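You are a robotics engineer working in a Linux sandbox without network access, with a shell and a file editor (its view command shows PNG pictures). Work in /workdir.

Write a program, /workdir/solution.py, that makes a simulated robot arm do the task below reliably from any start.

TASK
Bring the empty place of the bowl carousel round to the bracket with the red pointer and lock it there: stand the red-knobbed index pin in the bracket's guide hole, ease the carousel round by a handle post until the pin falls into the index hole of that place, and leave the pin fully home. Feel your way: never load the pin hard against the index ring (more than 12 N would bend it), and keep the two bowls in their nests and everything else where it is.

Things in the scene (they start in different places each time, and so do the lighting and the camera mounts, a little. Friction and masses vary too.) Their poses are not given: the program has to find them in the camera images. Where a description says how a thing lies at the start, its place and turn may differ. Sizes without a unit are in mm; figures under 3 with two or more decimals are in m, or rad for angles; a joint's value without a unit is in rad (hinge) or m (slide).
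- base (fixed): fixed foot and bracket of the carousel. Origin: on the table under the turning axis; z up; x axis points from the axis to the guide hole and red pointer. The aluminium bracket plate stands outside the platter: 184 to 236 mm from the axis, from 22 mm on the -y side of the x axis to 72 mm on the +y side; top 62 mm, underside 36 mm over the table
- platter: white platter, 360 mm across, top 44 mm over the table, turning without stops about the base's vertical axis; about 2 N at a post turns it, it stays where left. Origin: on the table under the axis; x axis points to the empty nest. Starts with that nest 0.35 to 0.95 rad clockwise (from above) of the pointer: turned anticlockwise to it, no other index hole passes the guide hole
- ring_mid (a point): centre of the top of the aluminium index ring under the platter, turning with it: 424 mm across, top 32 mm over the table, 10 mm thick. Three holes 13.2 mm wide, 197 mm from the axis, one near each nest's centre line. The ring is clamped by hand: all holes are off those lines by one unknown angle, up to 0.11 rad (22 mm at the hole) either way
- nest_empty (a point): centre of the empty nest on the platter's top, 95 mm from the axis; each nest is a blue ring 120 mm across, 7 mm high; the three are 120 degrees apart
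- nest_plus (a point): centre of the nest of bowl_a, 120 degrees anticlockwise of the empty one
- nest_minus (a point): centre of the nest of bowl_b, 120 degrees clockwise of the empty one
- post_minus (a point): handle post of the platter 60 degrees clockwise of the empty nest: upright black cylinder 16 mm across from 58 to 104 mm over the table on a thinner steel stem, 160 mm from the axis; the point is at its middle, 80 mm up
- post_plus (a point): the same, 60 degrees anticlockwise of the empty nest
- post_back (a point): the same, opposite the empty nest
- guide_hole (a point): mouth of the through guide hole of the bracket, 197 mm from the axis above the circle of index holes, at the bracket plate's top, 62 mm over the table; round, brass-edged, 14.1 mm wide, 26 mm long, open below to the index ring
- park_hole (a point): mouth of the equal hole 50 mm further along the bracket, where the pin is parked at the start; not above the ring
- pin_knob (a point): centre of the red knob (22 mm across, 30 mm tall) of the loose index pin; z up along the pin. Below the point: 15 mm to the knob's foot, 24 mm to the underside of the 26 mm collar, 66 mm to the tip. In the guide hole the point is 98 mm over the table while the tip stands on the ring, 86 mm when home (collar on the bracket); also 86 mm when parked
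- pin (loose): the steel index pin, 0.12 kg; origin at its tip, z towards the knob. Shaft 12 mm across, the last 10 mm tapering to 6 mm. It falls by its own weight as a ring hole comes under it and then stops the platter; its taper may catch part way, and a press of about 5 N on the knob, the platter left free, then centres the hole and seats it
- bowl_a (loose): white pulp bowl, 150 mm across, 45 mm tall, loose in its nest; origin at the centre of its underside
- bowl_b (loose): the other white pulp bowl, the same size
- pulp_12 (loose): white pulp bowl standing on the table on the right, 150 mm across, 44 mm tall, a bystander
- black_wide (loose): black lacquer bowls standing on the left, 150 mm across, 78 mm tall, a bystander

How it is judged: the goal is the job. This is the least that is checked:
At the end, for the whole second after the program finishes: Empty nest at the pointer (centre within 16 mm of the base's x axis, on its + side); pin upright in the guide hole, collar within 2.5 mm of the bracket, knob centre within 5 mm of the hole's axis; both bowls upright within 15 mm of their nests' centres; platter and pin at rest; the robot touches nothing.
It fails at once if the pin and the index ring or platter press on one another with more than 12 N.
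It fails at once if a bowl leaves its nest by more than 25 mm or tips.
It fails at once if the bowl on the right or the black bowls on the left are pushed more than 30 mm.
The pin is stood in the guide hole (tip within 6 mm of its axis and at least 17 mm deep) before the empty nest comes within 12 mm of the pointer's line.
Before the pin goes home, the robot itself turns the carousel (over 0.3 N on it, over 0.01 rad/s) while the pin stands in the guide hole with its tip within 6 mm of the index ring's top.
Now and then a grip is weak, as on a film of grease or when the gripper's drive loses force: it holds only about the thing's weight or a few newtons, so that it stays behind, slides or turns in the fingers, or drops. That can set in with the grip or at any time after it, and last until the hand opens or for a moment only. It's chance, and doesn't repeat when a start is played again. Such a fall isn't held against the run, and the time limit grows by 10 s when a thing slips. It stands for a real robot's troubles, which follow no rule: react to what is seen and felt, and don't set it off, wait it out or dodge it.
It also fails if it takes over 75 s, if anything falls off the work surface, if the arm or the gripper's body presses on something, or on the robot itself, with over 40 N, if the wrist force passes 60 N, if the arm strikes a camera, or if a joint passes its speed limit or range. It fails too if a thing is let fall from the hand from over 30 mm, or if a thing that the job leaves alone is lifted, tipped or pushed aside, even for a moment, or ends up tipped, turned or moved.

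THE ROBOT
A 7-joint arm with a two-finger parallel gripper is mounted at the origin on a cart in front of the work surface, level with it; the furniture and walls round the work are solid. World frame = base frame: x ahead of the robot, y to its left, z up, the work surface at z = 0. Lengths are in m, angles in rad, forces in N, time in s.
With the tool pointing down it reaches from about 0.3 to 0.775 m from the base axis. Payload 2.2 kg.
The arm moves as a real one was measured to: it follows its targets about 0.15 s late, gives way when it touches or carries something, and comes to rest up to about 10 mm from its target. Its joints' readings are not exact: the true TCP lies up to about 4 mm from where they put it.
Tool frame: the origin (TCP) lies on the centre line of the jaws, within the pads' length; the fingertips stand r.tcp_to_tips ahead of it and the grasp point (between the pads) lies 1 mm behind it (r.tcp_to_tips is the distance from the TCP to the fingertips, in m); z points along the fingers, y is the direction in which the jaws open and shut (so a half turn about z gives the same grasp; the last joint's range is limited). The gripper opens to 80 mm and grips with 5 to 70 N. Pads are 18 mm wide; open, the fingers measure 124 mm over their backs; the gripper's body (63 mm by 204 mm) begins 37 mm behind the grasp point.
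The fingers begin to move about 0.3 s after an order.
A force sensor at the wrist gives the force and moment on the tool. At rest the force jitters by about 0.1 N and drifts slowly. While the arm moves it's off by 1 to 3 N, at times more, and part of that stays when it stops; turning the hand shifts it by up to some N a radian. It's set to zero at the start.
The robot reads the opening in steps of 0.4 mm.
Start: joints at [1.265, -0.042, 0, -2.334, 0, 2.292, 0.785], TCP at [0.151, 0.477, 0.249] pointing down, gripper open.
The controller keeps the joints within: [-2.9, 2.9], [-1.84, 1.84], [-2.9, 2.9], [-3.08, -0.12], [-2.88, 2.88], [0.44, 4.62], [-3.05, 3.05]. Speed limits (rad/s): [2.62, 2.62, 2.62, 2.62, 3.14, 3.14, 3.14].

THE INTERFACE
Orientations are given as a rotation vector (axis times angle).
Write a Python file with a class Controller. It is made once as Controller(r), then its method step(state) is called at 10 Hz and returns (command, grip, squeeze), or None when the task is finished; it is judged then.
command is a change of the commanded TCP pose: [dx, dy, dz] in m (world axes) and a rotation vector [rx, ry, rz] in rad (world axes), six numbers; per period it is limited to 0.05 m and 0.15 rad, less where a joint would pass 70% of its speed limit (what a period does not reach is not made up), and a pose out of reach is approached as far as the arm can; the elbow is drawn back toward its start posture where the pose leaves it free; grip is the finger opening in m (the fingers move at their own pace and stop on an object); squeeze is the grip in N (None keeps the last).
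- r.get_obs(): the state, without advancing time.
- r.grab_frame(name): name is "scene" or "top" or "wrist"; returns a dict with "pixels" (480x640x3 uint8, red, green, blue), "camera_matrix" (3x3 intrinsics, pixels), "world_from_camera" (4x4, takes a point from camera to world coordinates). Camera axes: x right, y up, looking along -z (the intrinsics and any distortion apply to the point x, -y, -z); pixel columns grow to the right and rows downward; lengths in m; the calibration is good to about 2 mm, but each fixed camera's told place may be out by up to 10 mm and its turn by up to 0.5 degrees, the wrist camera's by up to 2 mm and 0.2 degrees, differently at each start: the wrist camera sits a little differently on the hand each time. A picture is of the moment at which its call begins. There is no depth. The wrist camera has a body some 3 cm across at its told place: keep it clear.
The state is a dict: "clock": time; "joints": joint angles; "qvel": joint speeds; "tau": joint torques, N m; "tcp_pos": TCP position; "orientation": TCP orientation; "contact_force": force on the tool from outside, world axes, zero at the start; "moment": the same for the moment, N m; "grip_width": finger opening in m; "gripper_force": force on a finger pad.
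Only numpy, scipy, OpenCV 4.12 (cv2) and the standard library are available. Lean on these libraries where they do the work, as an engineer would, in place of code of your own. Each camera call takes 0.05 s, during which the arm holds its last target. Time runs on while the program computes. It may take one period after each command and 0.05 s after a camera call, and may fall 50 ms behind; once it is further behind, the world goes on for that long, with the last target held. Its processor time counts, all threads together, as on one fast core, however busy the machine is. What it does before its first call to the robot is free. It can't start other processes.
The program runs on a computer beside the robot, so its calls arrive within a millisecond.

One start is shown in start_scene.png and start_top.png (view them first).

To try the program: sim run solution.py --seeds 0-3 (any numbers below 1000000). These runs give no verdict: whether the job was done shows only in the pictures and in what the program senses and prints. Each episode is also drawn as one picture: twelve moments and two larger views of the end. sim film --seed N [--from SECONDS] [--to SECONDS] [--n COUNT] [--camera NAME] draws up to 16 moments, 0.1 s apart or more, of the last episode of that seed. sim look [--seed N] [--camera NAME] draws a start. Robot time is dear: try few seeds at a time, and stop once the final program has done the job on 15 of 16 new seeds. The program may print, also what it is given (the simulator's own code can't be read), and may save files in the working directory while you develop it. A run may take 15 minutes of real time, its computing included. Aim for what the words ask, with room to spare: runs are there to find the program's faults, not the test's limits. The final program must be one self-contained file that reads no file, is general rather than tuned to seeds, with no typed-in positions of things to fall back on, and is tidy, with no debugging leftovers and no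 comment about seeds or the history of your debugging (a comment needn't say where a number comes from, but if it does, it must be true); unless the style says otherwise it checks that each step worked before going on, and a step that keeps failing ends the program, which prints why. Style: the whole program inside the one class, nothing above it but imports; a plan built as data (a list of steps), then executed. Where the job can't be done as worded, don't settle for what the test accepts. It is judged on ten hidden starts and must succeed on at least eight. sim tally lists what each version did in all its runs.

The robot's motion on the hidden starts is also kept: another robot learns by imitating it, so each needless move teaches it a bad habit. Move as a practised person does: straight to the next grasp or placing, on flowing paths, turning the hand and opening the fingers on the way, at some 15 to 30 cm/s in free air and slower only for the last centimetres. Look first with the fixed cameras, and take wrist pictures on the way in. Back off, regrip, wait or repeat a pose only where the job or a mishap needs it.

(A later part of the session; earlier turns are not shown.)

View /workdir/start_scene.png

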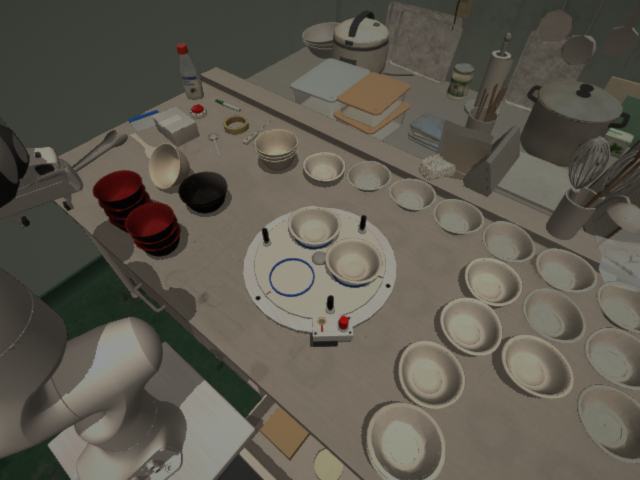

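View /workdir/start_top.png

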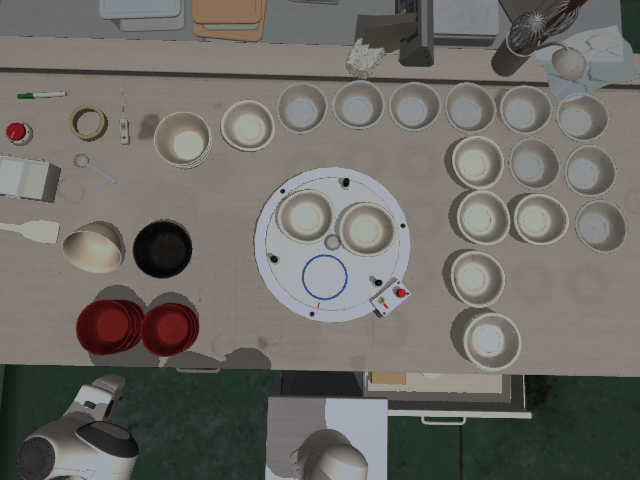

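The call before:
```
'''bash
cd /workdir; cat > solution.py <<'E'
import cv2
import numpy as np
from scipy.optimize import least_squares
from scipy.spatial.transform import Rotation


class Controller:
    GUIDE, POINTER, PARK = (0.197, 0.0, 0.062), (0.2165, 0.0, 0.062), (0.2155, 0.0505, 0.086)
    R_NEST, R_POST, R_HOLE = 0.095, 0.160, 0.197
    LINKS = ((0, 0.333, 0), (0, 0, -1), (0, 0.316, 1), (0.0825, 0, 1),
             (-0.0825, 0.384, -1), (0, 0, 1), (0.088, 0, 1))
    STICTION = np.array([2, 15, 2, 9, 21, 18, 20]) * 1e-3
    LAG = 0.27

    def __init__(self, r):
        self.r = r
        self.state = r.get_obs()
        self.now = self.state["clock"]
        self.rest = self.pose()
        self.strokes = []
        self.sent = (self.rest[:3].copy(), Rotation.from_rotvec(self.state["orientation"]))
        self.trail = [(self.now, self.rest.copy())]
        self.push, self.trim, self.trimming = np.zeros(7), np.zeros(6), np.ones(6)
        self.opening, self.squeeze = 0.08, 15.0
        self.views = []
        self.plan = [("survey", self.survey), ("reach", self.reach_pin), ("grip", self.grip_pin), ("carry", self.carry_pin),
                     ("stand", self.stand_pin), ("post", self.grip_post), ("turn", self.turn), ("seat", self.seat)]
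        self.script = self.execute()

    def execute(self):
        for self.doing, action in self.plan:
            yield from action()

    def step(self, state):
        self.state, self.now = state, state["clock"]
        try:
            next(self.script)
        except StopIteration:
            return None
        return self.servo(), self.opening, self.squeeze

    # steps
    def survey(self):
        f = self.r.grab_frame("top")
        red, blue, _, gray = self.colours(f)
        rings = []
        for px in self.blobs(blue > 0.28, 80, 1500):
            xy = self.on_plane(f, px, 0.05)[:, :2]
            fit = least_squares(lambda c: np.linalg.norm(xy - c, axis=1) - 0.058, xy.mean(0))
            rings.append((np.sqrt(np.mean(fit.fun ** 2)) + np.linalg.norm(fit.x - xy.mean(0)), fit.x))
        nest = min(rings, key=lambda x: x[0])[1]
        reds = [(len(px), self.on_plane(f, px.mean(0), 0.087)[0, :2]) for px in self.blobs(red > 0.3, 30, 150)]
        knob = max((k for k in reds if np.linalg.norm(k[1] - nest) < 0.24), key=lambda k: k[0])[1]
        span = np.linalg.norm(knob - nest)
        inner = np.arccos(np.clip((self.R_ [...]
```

View /workdir/dev/a.png

```text
seed 0: ran (21.5 s)
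  peaks (forces smoothed over 0.04 s; joint_speed as a share of its limit): {'wrist_N': 16.86, 'joint_speed': 0.45}
  printed:
    log 0
    survey [ 0.5711 -0.0541  0.    ] -2.529578025440507 -0.5142032898281261 -0.5003058678170951
    look 3 [ 0.4196 -0.2236  0.0824] -2.525162863192907 0.9231700466414168
    look 6 [ 0.4199 -0.2224  0.0839] -2.5185682077245763 1.05181440003048
    look 9 [ 0.4202 -0.221   0.0856] -2.5135007214541187 1.2562369449167363
    blocked
    turn 10.00 ref -80.0 real -75.9 f -4.30
    turn 10.10 ref -77.6 real -76.0 f -2.15
    turn 10.20 ref -72.8 real -76.2 f -1.55
    turn 10.30 ref -65.6 real -76.2 f 0.30
    turn 10.40 ref -56.0 real -74.5 f 2.79
    turn 10.50 ref -44.8 real -68.6 f 1.69
    turn 10.60 ref -33.6 real -58.7 f 0.79
    turn 10.70 ref -23.3 real -47.2 f 0.01
    turn 10.80 ref -15.1 real -35.9 f 2.98
    turn 10.90 ref -9.1 real -26.0 f 0.81
    turn 11.00 ref -5.5 real -18.1 f 1.49
    turn 11.10 ref -3.9 real -12.6 f 1.88
    turn 11.20 ref -2.3 real -9.5 f 2.88
    turn 11.30 ref -0.7 real -8.0 f 3.27
    turn 11.40 ref 0.9 real -7.0 f 3.27
    turn 11.50 ref 2.5 real -5.7 f 3.20
    turn 11.60 ref 4.1 real -4.0 f 3.27
    turn 11.70 ref 5.7 real -2.3 f 3.12
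    turn 11.80 ref 7.3 real -0.5 f 2.71
    turn 11.90 ref 8.9 real 1.2 f 2.31
    turn 12.00 ref 10.5 real 2.8 f 2.49
    turn 12.10 ref 12.1 real 4.5 f 2.73
    turn 12.20 ref 13.7 real 6.2 f 2.58
    turn 12.30 ref 15.3 real 7.8 f 3.29
    turn 12.40 ref 16.9 real 9.3 f 3.69
    turn 12.50 ref 18.5 real 10.8 f 2.87
    turn 12.60 ref 20.1 real 12.6 f 2.29
    turn 12.70 ref 21.7 real 14.4 f 3.00
    turn 12.80 ref 23.3 real 15.9 f 3.46
    turn 12.90 ref 24.9 real 17.2 f 3.59
    turn 13.00 ref 26.5 real 18.7 f 3.28
    press 16.20 z 134.9 f 0.00
    press 16.30 z 126.0 f -0.23
    press 16.40 z 120.6 f 0.23
    press 16.50 z 119.7 f 0.13
    press 16.60 z 121.3 f 0.90
    press 16.70 z 122.6 f 1.11
    press 16.80 z 121.7 f 1.36
    press 16.90 z 118.1 f 0.82
    press 17.00 z 114.4 f 0.13
    press 17.10 z 114.1 f 1.03
    press 17.20 z 116.1 f 0.59
    press 17.30 z 117.4 f 1.01
    press 17.40 z 116.4 f 0.94
    press 17.50 z 113.4 f 0.68
    press 17.60 z 109.9 f -0.42
    press 17.70 z 107.8 f 0.12
    press 17.80 z 108.3 f 1.03
    press 17.90 z 109.5 f 0.71
    press 18.00 z 110.1 f 0.91
    press 18.10 z 108.8 f 1.21
    press 18.20 z 104.3 f -0.37
    press 18.30 z 100.4 f 0.34
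    press 18.40 z 100.3 f 0.28
    press 18.50 z 103.4 f 0.40
    press 18.60 z 106.3 f 1.52
    press 18.70 z 105.4 f 1.14
    press 18.80 z 100.6 f 1.00
    press 18.90 z 96.0 f 0.05
    press 19.00 z 94.7 f -0.24
    press 19.10 z 97.1 f 0.70
seed 0 drawn, picture: /workdir/pics/film_12_0.png
1 run
reach   2.05 [ 373.5   95.8  245.4] e [  -4.0    9.1    2.7    6.2   -6.0   -8.6] c [   1.0   -1.9    2.6] F [   3.6   -0.1    0.4] 46.1 0.0
reach   2.15 [ 379.4   68.9  244.4] e [  -1.4    9.2    3.0    4.8   -8.4   -9.0] c [   4.0   -2.5   -0.6] F [   0.3    0.4   -1.0] 46.1 0.0
reach   2.25 [ 385.0   42.7  244.3] e [   0.8    8.2    0.6   -1.4   -4.9   -9.6] c [   6.0   -3.1   -0.3] F [   2.2   -0.6    1.4] 46.1 0.0
reach   2.35 [ 390.6   16.1  242.5] e [   2.3    7.4   -2.3   -8.3    3.8   -9.4] c [   6.4   -3.6   -0.1] F [   1.4   -0.4    0.3] 46.1 0.0
reach   2.45 [ 396.5  -11.5  236.0] e [   2.8    7.2   -3.2  -10.2   10.1   -8.7] c [   6.3   -4.1   -0.1] F [   1.0    0.5   -0.0] 46.1 0.0
reach   2.60 [ 404.7  -55.0  219.8] e [   2.7    8.3   -2.7    2.6   13.4  -12.7] c [   5.7   -2.4   -0.2] F [   0.9   -2.3    0.2] 46.1 0.0
reach   2.70 [ 408.2  -81.1  207.3] e [   3.7    5.8   -3.1   13.0    9.7  -20.5] c [   5.6   -2.4   -0.3] F [   1.2   -0.3   -1.3] 46.1 0.0
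reach   2.85 [ 412.8 -119.1  187.8] e [   4.4    0.2   -4.5   -5.2    9.0   -6.7] c [   5.3   -3.4   -0.4] F [   2.6   -1.7    1.4] 46.1 0.0
reach   2.95 [ 413.6 -150.5  174.0] e [   5.6    1.6   -4.6   -9.5    7.0   -0.4] c [   5.0   -4.2   -0.5] F [   2.3   -2.3    0.3] 46.1 0.0
reach   3.10 [ 414.7 -189.6  156.2] e [   4.4    0.1   -5.5  -10.8   10.3    6.9] c [   4.4   -5.1   -0.6] F [   2.9   -0.3    0.6] 46.1 0.0
reach   3.20 [ 414.1 -211.5  146.0] e [   5.2    3.5   -3.7   -3.9    5.3    8.1] c [   5.4   -3.7   -1.3] F [   0.7   -4.3   -0.7] 46.1 0.0
reach   3.30 [ 415.7 -221.0  139.6] e [   3.9    4.3   -1.5    1.8    0.5    8.7] c [   5.9   -2.6   -1.8] F [   1.8   -2.8   -0.6] 46.1 0.0
reach   3.40 [ 418.5 -222.9  135.7] e [   1.4    1.3   -0.4    4.9   -2.6    4.2] c [   4.5   -1.1   -3.2] F [   1.4   -2.3    0.1] 46.1 0.0
reach   3.50 [ 420.9 -220.6  134.0] e [  -0.9   -1.2    0.7    4.3   -4.3   -3.2] c [   1.1   -0.1   -5.8] F [   2.4   -0.9   -0.6] 46.1 0.0
reach   3.60 [ 421.7 -218.2  133.1] e [  -1.6   -3.0    1.7    1.0   -4.6   -7.3] c [  -0.5   -0.1   -6.6] F [   1.6   -0.9   -0.4] 46.1 0.0
reach   3.70 [ 420.3 -217.4  130.4] e [  -0.0   -3.6    2.1   -3.1   -9.0   -6.3] c [   0.4   -0.4   -6.0] F [   1.9   -1.6    0.8] 46.1 0.0
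reach   3.80 [ 417.1 -217.1  123.8] e [   3.2   -3.9    2.6   -6.9  -14.0   -0.1] c [   4.1   -2.1   -3.3] F [   2.0   -1.8    0.9] 46.1 0.0
reach   3.90 [ 415.4 -216.8  114.1] e [   4.8   -4.2    2.5   -7.8  -14.4    3.0] c [   5.1   -2.6   -2.6] F [   1.5   -1.9   -1.0] 46.1 0.0
reach   4.00 [ 416.1 -216.9  103.5] e [   4.1   -4.1    1.6   -4.5  -10.1    3.5] c [   5.3   -2.8   -2.5] F [   0.6   -0.7   -0.4] 46.1 0.0
reach   4.10 [ 417.4 -217.1   93.5] e [   2.8   -3.9    0.9   -0.6   -7.0    3.0] c [   5.6   -3.5   -2.4] F [   2.0   -1.8   -0.3] 46.1 0.0
grip    4.20 [ 418.6 -217.9   85.7] e [   1.7   -3.1    1.0    2.1   -6.6    2.6] c [   5.8   -3.9   -2.4] F [   2.3   -1.8    0.1] 46.1 0.0
grip    4.30 [ 419.6 -219.2   81.3] e [   0.6   -1.8    1.4    3.7   -6.2    2.6] c [   5.7   -3.1    0.2] F [   1.9   -1.5   -0.2] 46.1 0.0
grip    4.40 [ 420.7 -220.2   80.4] e [  -0.5   -0.8    1.2    2.3   -3.5    4.2] c [   4.1   -1.2    3.9] F [   1.1   -1.1   -0.1] 46.1 0.0
grip    4.50 [ 421.9 -220.9   80.7] e [  -1.7   -0.1    0.9   -0.1   -0.1    6.1] c [   2.2   -0.5    4.2] F [   1.9   -1.4   -0.1] 46.1 0.0
grip    4.60 [ 422.7 -220.9   80.8] e [  -2.5   -0.1    0.8   -2.9    2.2    7.1] c [   2.0   -0.5    4.5] F [   2.1   -1.3   -0.0] 39.7 0.0
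grip    4.70 [ 423.1 -220.3   80.9] e [  -2.9   -0.7    0.6   -4.8    3.4    1.7] c [   2.3   -0.6    4.8] F [   1.3   -1.5    0.0] 30.2 0.0
carry   4.85 [ 423.4 -220.2   81.3] e [  -3.1   -0.8    0.3   -2.6    2.0  -10.4] c [   2.7   -0.8    5.0] F [   1.9   -1.8   -1.4] 21.5 15.0
carry   4.95 [ 423.2 -220.4   81.2] e [  -3.0   -0.6    0.3   -2.5    1.5  -12.7] c [  -0.3    1.5    3.5] F [   1.8   -1.0   -0.9] 21.5 15.0
carry   5.05 [ 423.3 -220.4   81.3] e [  -3.0   -0.6    0.4   -2.4    1.2  -11.6] c [  -1.4    2.3    2.9] F [   1.4   -1.4   -1.1] 21.5 15.0
carry   5.15 [ 423.2 -220.2   81.4] e [  -3.0   -0.8    1.2   -1.5    0.2  -10.1] c [  -1.8    2.5    2.8] F [   1.4   -2.0   -2.4] 21.5 15.0
carry   5.25 [ 423.7 -220.4   83.7] e [  -3.5   -0.6    3.3    1.7    0.9   -9.6] c [  -1.9    2.5    2.7] F [   1.4   -2.6   -2.0] 21.5 15.0
carry   5.35 [ 424.8 -220.4   91.5] e [  -4.5   -0.6    5.4    2.2    0.8   -9.8] c [  -2.1    2.4    2.6] F [   0.7   -1.3   -1.5] 21.5 15.0
carry   5.45 [ 425.0 -220.4  104.2] e [  -4.8   -0.6    5.8   -1.1   -0.3   -9.5] c [  -2.4    2.3    2.5] F [  -0.1   -1.6   -1.4] 21.5 15.0
carry   5.60 [ 424.8 -220.5  124.1] e [  -4.6   -0.5    1.9   -4.7    5.1   -8.1] c [  -3.3    2.1    2.7] F [   1.6   -1.6    0.2] 21.5 15.0
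carry   5.70 [ 423.4 -219.5  130.5] e [  -3.2   -1.5   -0.6   -6.5    7.1   -7.5] c [  -1.1    0.1    3.9] F [   1.6   -1.5    0.1] 21.5 15.0
carry   5.80 [ 421.2 -218.5  130.5] e [  -1.0   -2.4   -0.0   -7.1    4.2   -6.8] c [   1.5   -1.5    5.1] F [   1.8   -1.4   -1.0] 21.5 15.0
carry   5.90 [ 419.9 -217.2  129.2] e [   0.1   -2.8    1.3   -6.4   -0.5   -6.0] c [   2.8   -1.0    5.5] F [   1.5   -2.4   -0.9] 21.5 15.0
carry   6.05 [ 420.2 -208.7  128.5] e [  -2.8   -2.0    2.0   -4.8   -6.2   -6.3] c [   3.2   -0.8    5.5] F [   2.0   -2.4   -1.0] 21.5 15.0
carry   6.15 [ 419.2 -197.2  128.4] e [  -5.6   -0.7    2.2   -5.0   -7.8   -8.6] c [   3.3   -0.7    5.5] F [   1.7   -1.2   -0.8] 21.5 15.0
carry   6.25 [ 416.2 -185.0  128.4] e [  -6.2    0.1    2.2   -5.2   -9.0   -9.3] c [   2.4   -0.7    5.8] F [   0.8   -1.9   -1.1] 21.5 15.0
carry   6.35 [ 412.5 -173.1  128.7] e [  -5.5   -1.2    1.9   -4.9   -8.1  -10.1] c [   1.1   -1.8    6.1] F [   1.1   -0.4   -0.8] 21.5 15.0
carry   6.45 [ 409.8 -167.7  130.1] e [  -4.1   -2.3    0.4   -3.6   -3.8   -9.1] c [  -0.1   -3.5    6.1] F [   1.5   -0.1   -1.6] 21.5 15.0
stand   6.60 [ 407.6 -167.9  132.0] e [  -2.0   -1.4   -1.4   -2.3    2.2   -3.9] c [  -2.8   -3.0    0.3] F [   1.5   -1.4   -1.3] 21.5 15.0
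stand   6.70 [ 406.3 -169.8  132.0] e [  -0.8    0.5   -1.4   -1.7    3.3    0.6] c [  -3.1   -2.4   -3.5] F [   2.6   -1.6   -0.6] 21.5 15.0
stand   6.80 [ 403.8 -170.3  130.6] e [   1.7    1.1   -0.1   -2.8   -0.7    3.0] c [   0.1   -2.7   -2.5] F [   1.6   -1.9   -1.3] 21.5 15.0
stand   6.90 [ 400.8 -169.0  128.4] e [   4.7   -0.3    1.9   -5.1   -6.8    2.4] c [   2.6   -2.9   -1.3] F [   0.8   -1.5   -0.5] 21.5 15.0
stand   7.00 [ 400.6 -167.9  127.2] e [   4.9   -1.4    1.9   -5.2   -7.2    0.7] c [   3.3   -3.1   -1.0] F [   1.5   -0.9   -1.1] 21.5 15.0
stand   7.10 [ 401.8 -167.9  125.7] e [   3.7   -1.4    0.3   -2.6   -2.8   -0.7] c [   3.4   -3.2   -0.9] F [   2.0   -0.9   -0.4] 21.5 15.0
stand   7.25 [ 404.3 -168.8  122.5] e [   1.2   -0.5   -4.8    1.7    6.3    0.8] c [   3.3   -3.5   -0.9] F [   0.2   -0.7    9.4] 21.5 15.0
stand   7.35 [ 405.4 -168.9  122.2] e [   0.1   -0.3  -11.3    2.0   11.6    3.7] c [   3.3   -3.5   -0.9] F [   0.6    0.1   13.3] 21.5 15.0
stand   7.45 [ 406.8 -168.9  121.7] e [  -1.3   -0.4  -15.6    2.8   17.6    6.0] c [   3.2   -3.7   -0.9] F [   0.9    0.8   17.2] 21.5 15.0
stand   7.55 [ 408.3 -168.5  121.2] e [  -2.8   -0.7  -18.1    4.1   23.3    6.3] c [   3.0   -4.1   -0.9] F [   1.8    0.8   17.3] 21.5 14.9
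post    7.65 [ 405.6 -168.3  115.5] e [  -0.0   -1.0  -12.4    1.2   12.5    7.5] c [   3.0   -4.3   -2.8] F [   0.6   -1.6    0.1] 27.6 0.0
post    7.75 [ 402.7 -169.2  106.9] e [   2.8   -0.0   -3.8    0.3    2.5    9.7] c [   0.5   -2.5   -1.9] F [   0.6   -1.2   -0.3] 37.0 0.0
post    7.85 [ 402.0 -169.8  102.3] e [   3.5    0.5    0.9    0.4   -1.1   10.1] c [   2.7   -2.9    4.0] F [   1.8   -1.5   -0.6] 39.7 0.0
post    7.95 [ 403.9 -169.5  102.8] e [   1.7    0.3    2.2    1.0    1.1    4.1] c [  -0.3   -1.7    3.5] F [   1.0   -0.9   -0.5] 40.1 0.0
post    8.05 [ 409.7 -170.5  109.2] e [  -4.1    1.2    3.6    4.9   12.7    0.1] c [  -4.0   -0.3    1.6] F [   1.6   -0.6   -2.0] 40.1 0.0
post    8.15 [ 413.2 -171.0  122.1] e [  -7.6    1.8    4.0    4.4   17.1   -4.4] c [  -6.6   -0.3    1.6] F [   1.3   -2.3   -0.1] 40.1 0.0
post    8.25 [ 411.8 -170.1  134.9] e [  -6.3    0.9    2.2    0.3   14.1   -6.5] c [  -4.0   -1.8    1.5] F [   2.4   -2.1    1.1] 40.1 0.0
post    8.35 [ 408.7 -169.4  141.6] e [  -2.3   -0.2   -0.6   -0.4    8.8   -9.0] c [  -4.5   -0.9   -3.3] F [   0.1   -2.1    1.5] 40.1 0.0
post    8.45 [ 409.8 -169.8  143.5] e [   1.1   -1.2   -2.3    2.5    9.5  -15.8] c [  -4.7   -0.6   -4.8] F [  -0.4   -1.1    0.3] 40.1 0.0
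post    8.55 [ 416.9 -172.2  145.2] e [   4.9   -2.3   -4.1    4.8   12.4   -6.5] c [  -4.7   -0.5   -5.3] F [   0.7   -1.3   -0.5] 40.1 0.0
post    8.65 [ 431.7 -177.9  146.6] e [   7.2   -2.2   -5.5    8.3   14.8   29.7] c [  -4.7   -0.4   -5.7] F [   0.4   -4.0   -1.7] 40.1 0.0
post    8.80 [ 461.6 -188.3  145.4] e [   7.9   -1.7   -4.3   10.7   13.7  105.2] c [  -4.7   -0.1   -6.1] F [   2.5   -0.2   -0.4] 40.1 0.0
post    8.90 [ 477.8 -193.5  141.5] e [   8.5   -1.9   -0.4    8.3    7.9  140.5] c [  -3.5   -0.2   -6.4] F [   1.9   -1.7   -0.3] 40.1 0.0
post    9.00 [ 487.7 -196.5  137.1] e [   7.5   -1.8    3.9    4.5    1.7  110.5] c [   2.3   -2.9   -3.7] F [   1.0   -1.4    0.9] 40.1 0.0
post    9.10 [ 493.9 -198.3  133.6] e [   6.7   -1.8    6.0    0.3   -1.7   67.5] c [   3.6   -3.8   -3.2] F [   0.2   -0.4    0.4] 40.1 0.0
post    9.20 [ 496.0 -199.0  128.1] e [   5.2   -1.3    4.8   -3.4   -7.1   23.1] c [   4.1   -3.7   -3.1] F [   0.6   -1.0    0.1] 40.1 0.0
post    9.30 [ 496.5 -199.0  118.2] e [   4.7   -1.2    1.4   -5.0  -10.8   -0.5] c [   4.3   -3.5   -3.1] F [   0.1   -0.6    0.1] 40.1 0.0
post    9.40 [ 496.5 -198.7  104.0] e [   4.7   -1.6    0.7   -4.9  -11.6  -10.9] c [   4.9   -3.7   -3.0] F [  -1.1   -0.1    1.0] 40.1 0.0
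post    9.50 [ 497.0 -198.9   92.0] e [   4.2   -1.4    2.8   -4.4  -11.7  -11.4] c [   5.4   -3.9   -2.7] F [  -0.8    0.1   -0.9] 40.1 0.0
post    9.60 [ 499.0 -199.8   87.4] e [   2.2   -0.5    4.3   -3.1   -9.2  -10.8] c [   5.9   -4.1    5.8] F [   0.9   -0.4    0.0] 40.1 0.0
post    9.70 [ 501.4 -200.9   88.5] e [  -0.2    0.6    3.0   -1.3   -4.8   -6.5] c [   3.0   -2.9    6.2] F [   0.4    0.0   -0.4] 40.1 0.0
post    9.80 [ 504.4 -202.1   91.1] e [  -3.2    1.9    0.5    1.2    1.5   -2.8] c [   2.1   -2.6    6.4] F [   0.4    0.1    0.1] 33.6 0.0
post    9.90 [ 505.8 -202.7   93.6] e [  -4.6    2.4   -2.0    3.0    6.2   -1.5] c [   1.8   -2.5    6.4] F [  -0.4    0.4   -0.1] 24.2 0.0
turn   10.00 [ 504.8 -202.3   93.8] e [  -3.6    2.1   -2.2    2.7    5.4   -1.4] c [  -2.6   -1.0   -2.9] F [   4.1   -1.4   -8.5] 15.5 15.1
turn   10.10 [ 504.7 -202.3   93.7] e [  -3.5    2.0   -2.2    2.6    5.2   -1.4] c [  -2.2   -1.6   -5.0] F [   2.0   -0.8   -2.5] 15.9 15.0
turn   10.20 [ 504.5 -202.2   93.6] e [  -2.7    1.6   -2.0    2.4    4.8   -3.7] c [  -2.1   -1.8   -5.6] F [   1.3   -0.9    2.9] 15.9 15.0
turn   10.30 [ 504.6 -202.3   93.6] e [   0.2    0.6   -2.0    2.9    4.3   -7.3] c [  -2.0   -1.9   -5.8] F [  -0.9   -1.4    4.0] 15.9 15.0
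turn   10.40 [ 506.2 -202.7   93.6] e [   3.7   -1.0   -2.0    3.7    0.3  -11.3] c [  -2.1   -2.0   -5.9] F [  -2.9    0.4    3.1] 15.5 15.0
turn   10.50 [ 511.8 -204.8   93.7] e [   5.7   -1.4   -2.1    5.1   -2.0  -12.7] c [  -2.1   -2.0   -5.9] F [  -2.2   -1.2    3.4] 15.9 15.0
turn   10.60 [ 521.1 -207.9   93.7] e [   6.0   -1.0   -2.1    6.8   -1.7  -10.9] c [  -2.2   -2.1   -6.1] F [  -1.4   -2.0    2.6] 15.9 15.0
turn   10.70 [ 532.3 -210.8   93.7] e [   5.8   -0.3   -2.1    8.0   -1.0   -8.8] c [  -2.2   -2.2   -6.2] F [  -0.6   -2.9    4.6] 15.9 15.0
turn   10.80 [ 543.5 -212.9   93.8] e [   5.4    0.3   -2.2    8.7   -0.9   -8.5] c [  -2.3   -2.3   -6.3] F [  -3.5   -4.0    4.1] 15.9 15.0
turn   10.90 [ 553.4 -214.1   93.8] e [   5.2    0.8   -2.2    9.1   -1.1   -8.7] c [  -2.4   -2.4   -6.4] F [  -1.0   -3.1    4.3] 15.9 15.0
turn   11.00 [ 561.3 -214.6   93.8] e [   4.9    1.1   -2.2    9.2   -1.4  -10.6] c [  -2.1   -1.5   -6.5] F [  -1.6   -2.5    4.5] 15.9 15.0
turn   11.10 [ 566.8 -214.7   93.8] e [   4.6    1.4   -2.2    8.9   -1.8  -12.5] c [  -1.8   -0.7   -6.5] F [  -1.8   -3.2    5.3] 15.9 15.0
turn   11.20 [ 570.0 -214.7   93.8] e [   4.4    1.5   -2.2    7.4   -2.3  -11.1] c [  -1.6   -0.1   -6.6] F [  -2.8   -1.3    5.8] 15.9 15.0
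turn   11.30 [ 571.4 -214.6   93.8] e [   4.6    1.5   -2.2    5.5   -3.2   -9.1] c [  -1.6    0.1   -6.6] F [  -3.2   -2.1    6.3] 15.9 15.0
turn   11.40 [ 572.5 -214.6   93.8] e [   5.1    1.6   -2.3    4.0   -3.7   -5.9] c [  -1.6   -0.1   -6.6] F [  -3.2   -2.3    5.9] 15.9 15.0
turn   11.50 [ 573.8 -214.5   93.8] e [   5.4    1.7   -2.3    3.5   -3.5   -5.2] c [  -1.6   -0.1   -6.6] F [  -3.1   -2.3    4.6] 15.9 15.0
turn   11.60 [ 575.5 -214.5   93.8] e [   5.3    1.8   -2.3    3.1   -2.8   -7.2] c [  -1.6    0.0   -6.6] F [  -3.1   -2.3    5.7] 15.9 15.0
turn   11.70 [ 577.2 -214.4   93.8] e [   5.1    1.8   -2.3    2.6   -2.2   -9.8] c [  -1.5    0.2   -6.6] F [  -2.9   -2.8    5.8] 15.9 15.0
turn   11.80 [ 579.0 -214.2   93.9] e [   5.0    1.9   -2.3    2.1   -1.6  -11.8] c [  -1.5    0.4   -6.6] F [  -2.5   -2.4    5.9] 15.9 15.0
turn   11.90 [ 580.7 -214.1   93.9] e [   4.8    1.9   -2.3    1.5   -1.1  -13.4] c [  -1.5    0.3   -6.6] F [  -2.0   -2.8    5.6] 15.9 15.0
turn   12.00 [ 582.4 -213.9   93.9] e [   4.8    2.0   -2.3    1.0   -0.7  -14.7] c [  -1.5    0.1   -6.7] F [  -2.2   -3.0    5.4] 15.9 15.0
turn   12.10 [ 584.1 -213.7   93.9] e [   4.6    2.0   -2.3    0.9   -0.4  -15.9] c [  -1.6    0.0   -6.7] F [  -2.4   -3.0    5.2] 15.9 15.0
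turn   12.20 [ 585.8 -213.5   93.9] e [   4.5    2.1   -2.3    0.9   -0.1  -15.3] c [  -1.6   -0.0   -6.7] F [  -2.2   -3.5    6.1] 15.9 15.0
turn   12.30 [ 587.4 -213.3   93.9] e [   4.5    2.1   -2.3    0.9   -0.2  -13.0] c [  -1.6   -0.1   -6.7] F [  -2.9   -2.9    5.5] 15.9 15.0
turn   12.40 [ 588.8 -213.1   93.9] e [   4.6    2.2   -2.3    0.7   -0.4  -11.9] c [  -1.7   -0.1   -6.7] F [  -3.3   -3.1    5.5] 15.9 15.0
turn   12.50 [ 590.4 -212.9   93.9] e [   4.6    2.2   -2.3    0.7   -0.2  -14.3] c [  -1.7   -0.1   -6.7] F [  -2.4   -2.9    5.7] 15.9 15.0
turn   12.60 [ 592.2 -212.6   93.9] e [   4.4    2.3   -2.3    0.8    0.4  -17.4] c [  -1.7   -0.2   -6.8] F [  -1.8   -3.1    6.0] 15.5 15.0
turn   12.70 [ 594.0 -212.3   93.9] e [   4.2    2.3   -2.3    0.9    0.8  -16.6] c [  -1.7   -0.2   -6.8] F [  -2.3   -4.1    5.7] 15.5 15.0
turn   12.80 [ 595.5 -212.0   93.9] e [   4.3    2.4   -2.4    0.7    0.4  -11.4] c [  -1.8   -0.3   -6.8] F [  -2.9   -3.5    6.0] 15.5 15.0
turn   12.90 [ 596.7 -211.8   93.9] e [   4.6    2.5   -2.4    0.5   -0.3   -8.3] c [  -1.8   -0.3   -6.8] F [  -2.9   -3.7    5.8] 15.5 15.0
turn   13.00 [ 598.2 -211.5   93.9] e [   4.7    2.6   -2.4    0.4   -0.2  -12.7] c [  -1.8   -0.4   -6.8] F [  -2.4   -4.6    5.7] 15.5 15.0
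turn   13.10 [ 600.1 -211.1   93.9] e [   4.3    2.6   -2.4    0.7    0.9  -17.1] c [   1.2   -1.3   -5.5] F [  -1.7   -3.4    5.4] 15.5 15.0
turn   13.20 [ 601.3 -210.9   93.9] e [   4.1    2.6   -2.4    0.8    1.3  -12.1] c [   3.0   -1.9    3.0] F [  -2.3   -2.2    6.8] 15.5 15.0
turn   13.30 [ 601.3 -211.0   94.0] e [   2.9    2.4   -2.4   -0.6    1.8  -10.1] c [   3.8   -2.2    6.5] F [  -0.8   -1.1    5.0] 15.9 15.0
turn   13.40 [ 600.8 -210.8   93.5] e [  -0.3    1.3   -1.9   -6.9    2.6   -7.6] c [   3.6   -3.9    7.7] F [  -1.3    0.2   -0.4] 21.9 0.0
seat   13.50 [ 600.7 -211.4   93.7] e [  -2.7    1.3   -2.1   -9.8    4.0   -7.2] c [   3.0   -4.5    7.7] F [  -1.5    0.2   -0.2] 31.4 0.0
seat   13.60 [ 600.8 -212.3   94.7] e [  -2.9    2.2   -3.2   -7.7    4.9   -6.0] c [   0.3   -3.6    6.3] F [  -1.5   -0.1   -0.4] 38.6 0.0
seat   13.70 [ 601.2 -212.6   95.9] e [  -3.3    2.5   -4.3   -4.1    5.6   -6.8] c [  -3.5   -1.7    4.3] F [  -1.2   -0.1   -0.1] 39.7 0.0
seat   13.80 [ 601.8 -212.4   97.4] e [  -4.0    2.3   -4.2   -0.5    6.9   -8.7] c [  -4.0    0.2    3.8] F [  -1.8   -0.7   -0.1] 40.1 0.0
seat   14.00 [ 602.7 -212.2  115.1] e [  -4.9    2.1    0.4    3.8    7.6   -8.6] c [  -4.2    1.1    3.6] F [  -1.8    0.7    1.2] 40.1 0.0
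seat   14.10 [ 601.9 -212.3  129.4] e [  -4.1    2.2    1.4    4.8    5.9   -6.3] c [  -5.0    1.7    3.8] F [  -1.6    0.5    2.2] 40.1 0.0
seat   14.20 [ 600.7 -211.7  140.2] e [  -2.9    1.6   -0.2    2.0    4.1   -0.8] c [  -0.5    0.4    5.9] F [  -1.1    0.2    0.4] 40.1 0.0
seat   14.30 [ 598.9 -210.5  148.3] e [  -1.8    0.6   -1.9   -3.0    3.4    6.4] c [   0.9   -0.1    6.5] F [  -0.7    0.5    1.3] 40.1 0.0
seat   14.40 [ 594.2 -209.0  150.0] e [  -1.2   -0.0   -3.4   -7.4    1.2   11.1] c [   1.3   -0.3    6.6] F [   0.2   -1.1    0.2] 33.6 0.0
seat   14.50 [ 584.2 -207.3  148.1] e [  -1.6    0.4   -1.5  -12.7   -7.3   11.2] c [   1.4   -0.4    6.6] F [   0.6    0.9    0.9] 24.2 0.0
seat   14.60 [ 567.9 -204.8  145.3] e [  -3.8    1.9    1.3  -15.3  -13.0    6.3] c [   1.4   -0.5    6.4] F [   0.1    0.7    0.1] 14.4 0.0
seat   14.75 [ 529.6 -198.1  142.9] e [  -6.0    3.8    3.7  -16.1  -22.0   -7.3] c [   1.3   -0.7    5.9] F [  -0.0   -0.7    0.3] 1.5 0.0
seat   14.85 [ 500.9 -192.4  144.0] e [  -8.8    4.8    2.6  -14.1  -23.5  -37.6] c [   1.1   -0.8    5.6] F [  -1.6    0.4   -1.1] 0.4 0.0
seat   15.00 [ 456.2 -183.4  144.7] e [  -7.3    4.9    1.8  -14.4  -25.7  -53.5] c [   0.5   -1.9    5.0] F [  -1.4   -1.1   -1.1] 0.4 0.0
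seat   15.10 [ 430.7 -177.7  145.4] e [  -3.7    3.9    1.1  -14.0  -20.3  -42.9] c [   0.2   -2.4    4.7] F [  -1.9    1.8    1.0] 0.4 0.0
seat   15.25 [ 411.1 -171.6  148.1] e [  -1.2    1.4   -1.6  -11.2   -8.9  -25.4] c [  -0.0   -2.1    4.2] F [  -0.1    0.8   -0.1] 0.4 0.0
seat   15.35 [ 406.0 -169.7  149.0] e [   0.1    0.3   -2.4   -6.4   -4.3  -19.2] c [  -3.2   -0.8   -4.4] F [   0.3   -0.3   -0.3] 0.4 0.0
seat   15.50 [ 404.2 -169.2  148.4] e [   1.4   -0.1   -1.8   -2.5   -3.3   -8.9] c [  -0.7   -1.4   -5.4] F [   1.5   -0.8    0.7] 0.4 0.0
seat   15.60 [ 400.8 -167.8  145.7] e [   4.8   -1.5    0.9   -4.3  -10.2   -5.1] c [   3.1   -2.6   -3.8] F [   0.9   -0.7    0.0] 0.4 0.0
seat   15.70 [ 400.1 -167.6  144.4] e [   5.4   -1.7    2.2   -4.3  -10.5   -0.5] c [   4.8   -3.1   -3.0] F [   0.6   -0.1    0.0] 0.4 0.0
seat   15.80 [ 401.5 -168.2  144.6] e [   4.0   -1.1    1.9   -1.8   -4.8    4.6] c [   5.7   -3.2   -2.5] F [   0.7    0.3   -0.2] 0.4 0.0
seat   15.90 [ 403.5 -169.0  145.8] e [   2.1   -0.3    0.7    0.5    0.5    5.2] c [   6.2   -3.0   -2.4] F [   1.0   -0.1    0.0] 0.4 0.0
seat   16.00 [ 404.6 -169.5  145.8] e [   0.9    0.2   -0.3    1.8    3.3    5.2] c [   4.3   -2.0   -4.0] F [   0.9   -0.1    0.9] 0.4 0.0
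seat   16.10 [ 404.8 -169.7  142.3] e [   0.7    0.5   -1.3    2.5    3.3    5.1] c [   3.7   -1.6   -4.7] F [   1.5   -0.2    0.9] 0.4 0.0
seat   16.20 [ 404.2 -169.5  134.5] e [   1.3    0.2   -1.2    2.0   -1.8    4.5] c [   4.2   -1.8   -4.5] F [   0.6   -0.9   -0.7] 0.4 0.0
seat   16.30 [ 403.4 -168.8  125.6] e [   2.1   -0.4    1.3    1.2   -7.5    3.3] c [   4.8   -2.3   -4.2] F [   1.0   -1.0   -0.9] 0.4 0.0
seat   16.40 [ 403.4 -168.5  120.2] e [   2.2   -0.8    4.2    1.4   -8.7    2.7] c [   7.4   -3.4    0.9] F [  -0.2   -0.6   -0.4] 0.4 0.0
seat   16.50 [ 404.3 -168.7  119.3] e [   1.2   -0.6    4.0    2.4   -5.9    2.6] c [   6.7   -3.2    2.7] F [   0.7    0.0   -0.5] 0.4 0.0
seat   16.60 [ 407.0 -169.7  120.9] e [  -1.5    0.5    1.4    5.0    2.0    2.7] c [   0.8   -0.9   -2.3] F [   0.5   -0.6    0.2] 0.4 0.0
seat   16.70 [ 408.9 -170.4  122.2] e [  -3.4    1.2   -0.9    5.8    6.2    2.7] c [  -2.7    0.3   -6.9] F [   1.0   -0.2    0.4] 0.4 0.0
seat   16.80 [ 407.6 -169.8  121.2] e [  -2.1    0.5   -1.0    4.2    3.8    2.5] c [  -2.4    0.0   -7.9] F [   1.5   -0.1    0.7] 0.4 0.0
seat   16.90 [ 403.3 -168.0  117.6] e [   2.2   -1.3    1.7    0.1   -5.6    2.1] c [   3.8   -2.6   -4.4] F [   1.6    0.1    0.2] 0.4 0.0
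seat   17.00 [ 400.3 -166.8  114.0] e [   5.3   -2.5    4.5   -3.5  -14.3    1.5] c [   6.5   -3.7   -3.0] F [   0.1   -0.1   -0.5] 0.4 0.0
seat   17.10 [ 401.6 -167.4  113.7] e [   4.0   -1.8    4.0   -1.8   -9.5    1.2] c [   7.9   -4.3   -2.0] F [   1.0    0.2    0.4] 0.4 0.0
seat   17.20 [ 405.0 -168.9  115.7] e [   0.5   -0.4    1.1    1.4   -0.1    1.0] c [   6.0   -3.6   -3.7] F [   1.2   -0.8   -0.1] 0.4 0.0
seat   17.30 [ 407.3 -169.9  117.0] e [  -1.8    0.6   -1.2    3.1    5.6    0.8] c [   2.3   -2.1   -6.2] F [   0.5   -0.4    0.4] 0.4 0.0
seat   17.40 [ 407.0 -169.8  116.0] e [  -1.5    0.5   -1.2    2.2    3.9    0.5] c [   1.1   -1.6   -7.0] F [   0.3   -0.3    0.3] 0.4 0.0
seat   17.50 [ 405.6 -169.2  113.0] e [  -0.1   -0.1    0.9   -0.3   -2.6   -0.1] c [   0.9   -1.6   -7.1] F [   0.6    0.1    0.0] 0.4 0.0
seat   17.60 [ 404.1 -168.4  109.5] e [   1.4   -0.8    3.4   -2.8   -9.6   -0.5] c [   3.9   -2.8   -1.3] F [   0.6    0.1   -1.1] 0.4 0.0
seat   17.70 [ 403.7 -168.2  107.4] e [   1.8   -1.0    4.6   -3.4  -11.6   -0.7] c [   6.5   -3.8    3.4] F [   0.1   -0.0   -0.5] 0.4 0.0
seat   17.80 [ 405.3 -168.9  107.8] e [   0.3   -0.3    3.2   -0.4   -4.2   -0.5] c [   6.1   -3.7    2.7] F [   1.0   -0.1    0.4] 0.4 0.0
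seat   17.90 [ 407.8 -170.1  109.1] e [  -2.3    0.8    0.9    4.1    6.8   -0.3] c [  -1.4   -0.7   -3.4] F [   0.9    0.5    0.0] 0.4 0.0
seat   18.00 [ 408.9 -170.6  109.7] e [  -3.4    1.4   -0.6    5.7   11.0   -0.0] c [  -6.0    1.2   -8.7] F [   0.7    0.1    0.2] 0.4 0.0
seat   18.10 [ 407.0 -170.0  108.4] e [  -1.5    0.7   -0.3    4.1    7.4    0.3] c [  -4.0    0.5   -8.3] F [   0.6   -0.7    0.6] 0.4 0.0
seat   18.20 [ 401.7 -167.9  103.9] e [   3.8   -1.4    3.3   -0.8   -4.4    0.6] c [   1.3   -1.7   -5.7] F [  -0.3   -1.2   -1.0] 0.4 0.0
seat   18.30 [ 399.0 -166.7  100.0] e [   6.6   -2.5    6.3   -4.3  -13.5    0.4] c [   7.2   -4.0   -0.7] F [   1.1   -0.2   -0.3] 0.4 0.0
seat   18.40 [ 400.3 -167.1   99.9] e [   5.3   -2.2    5.5   -4.1  -12.7    0.0] c [  10.4   -5.4    1.2] F [   0.5    0.3   -0.4] 0.4 0.0
seat   18.50 [ 405.3 -169.0  103.0] e [   0.3   -0.3    1.4   -0.3   -3.1   -0.2] c [   5.8   -3.7   -4.0] F [   0.3   -0.6   -0.3] 0.4 0.0
seat   18.60 [ 410.0 -171.0  105.9] e [  -4.5    1.7   -2.5    4.1    8.0   -0.2] c [   1.2   -1.9   -7.3] F [   0.6    0.2    0.9] 0.4 0.0
seat   18.70 [ 409.6 -170.9  105.0] e [  -4.0    1.7   -2.6    3.5    6.7    0.2] c [  -0.6   -1.1   -8.3] F [   1.5   -0.5    0.5] 0.4 0.0
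seat   18.80 [ 405.8 -169.5  100.2] e [  -0.3    0.2    1.2   -0.8   -4.1    0.4] c [   0.6   -1.5   -5.6] F [   0.5    1.0    0.3] 0.4 0.0
seat   18.90 [ 402.6 -168.2   95.5] e [   2.9   -1.1    5.1   -3.8  -11.8    0.3] c [   8.3   -4.5    3.7] F [   0.5    0.1   -0.6] 0.4 0.0
seat   19.00 [ 402.7 -168.1   94.3] e [   2.8   -1.2    5.5   -2.9   -9.9   -0.0] c [  11.8   -5.9    7.2] F [  -0.1   -0.8   -0.9] 0.4 0.0
seat   19.10 [ 407.3 -169.8   96.7] e [  -1.7    0.5    2.2    3.6    5.9   -0.4] c [   3.2   -2.5    1.3] F [   0.2   -0.4    0.0] 0.4 0.0
seat   19.20 [ 412.9 -172.0  100.0] e [  -7.3    2.8   -2.1    9.2   19.9   -0.4] c [  -2.0   -0.5   -0.8] F [   0.9   -0.6    1.4] 0.4 0.0
seat   19.30 [ 412.4 -172.1   99.8] e [  -6.9    2.9   -2.9    8.9   19.2    0.2] c [  -3.2    0.1    0.7] F [   0.4   -0.4    0.5] 0.4 0.0
seat   19.40 [ 407.6 -170.4   96.8] e [  -2.1    1.1   -0.5    5.2   10.5    0.7] c [  -3.5    0.4    1.2] F [   0.2   -0.6   -1.5] 0.4 0.0
seat   19.50 [ 405.5 -169.4   95.6] e [   0.1    0.1    2.5    3.1    5.7    0.5] c [  -3.6    0.2    1.3] F [   0.7   -0.1   -0.6] 0.4 0.0
seat   19.60 [ 406.0 -169.2  100.7] e [  -0.5   -0.0    5.7    2.2    5.2    0.1] c [  -3.7    0.0    1.3] F [   1.1    0.4   -2.1] 0.4 0.0
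seat   19.70 [ 408.0 -169.6  113.8] e [  -2.5    0.4    6.6    1.5    7.7   -0.1] c [  -4.3   -0.1    1.2] F [   1.2   -0.7   -1.2] 0.4 0.0
seat   19.80 [ 408.8 -169.5  128.6] e [  -3.3    0.3    3.4    0.8   10.5   -0.2] c [  -4.1   -0.5    1.7] F [   0.1    0.4    0.7] 0.4 0.0
seat   19.90 [ 407.9 -168.9  137.0] e [  -2.4   -0.3   -1.0   -0.5   10.1   -0.3] c [  -4.4   -0.8   -1.1] F [  -0.3   -0.6    1.2] 0.4 0.0
```

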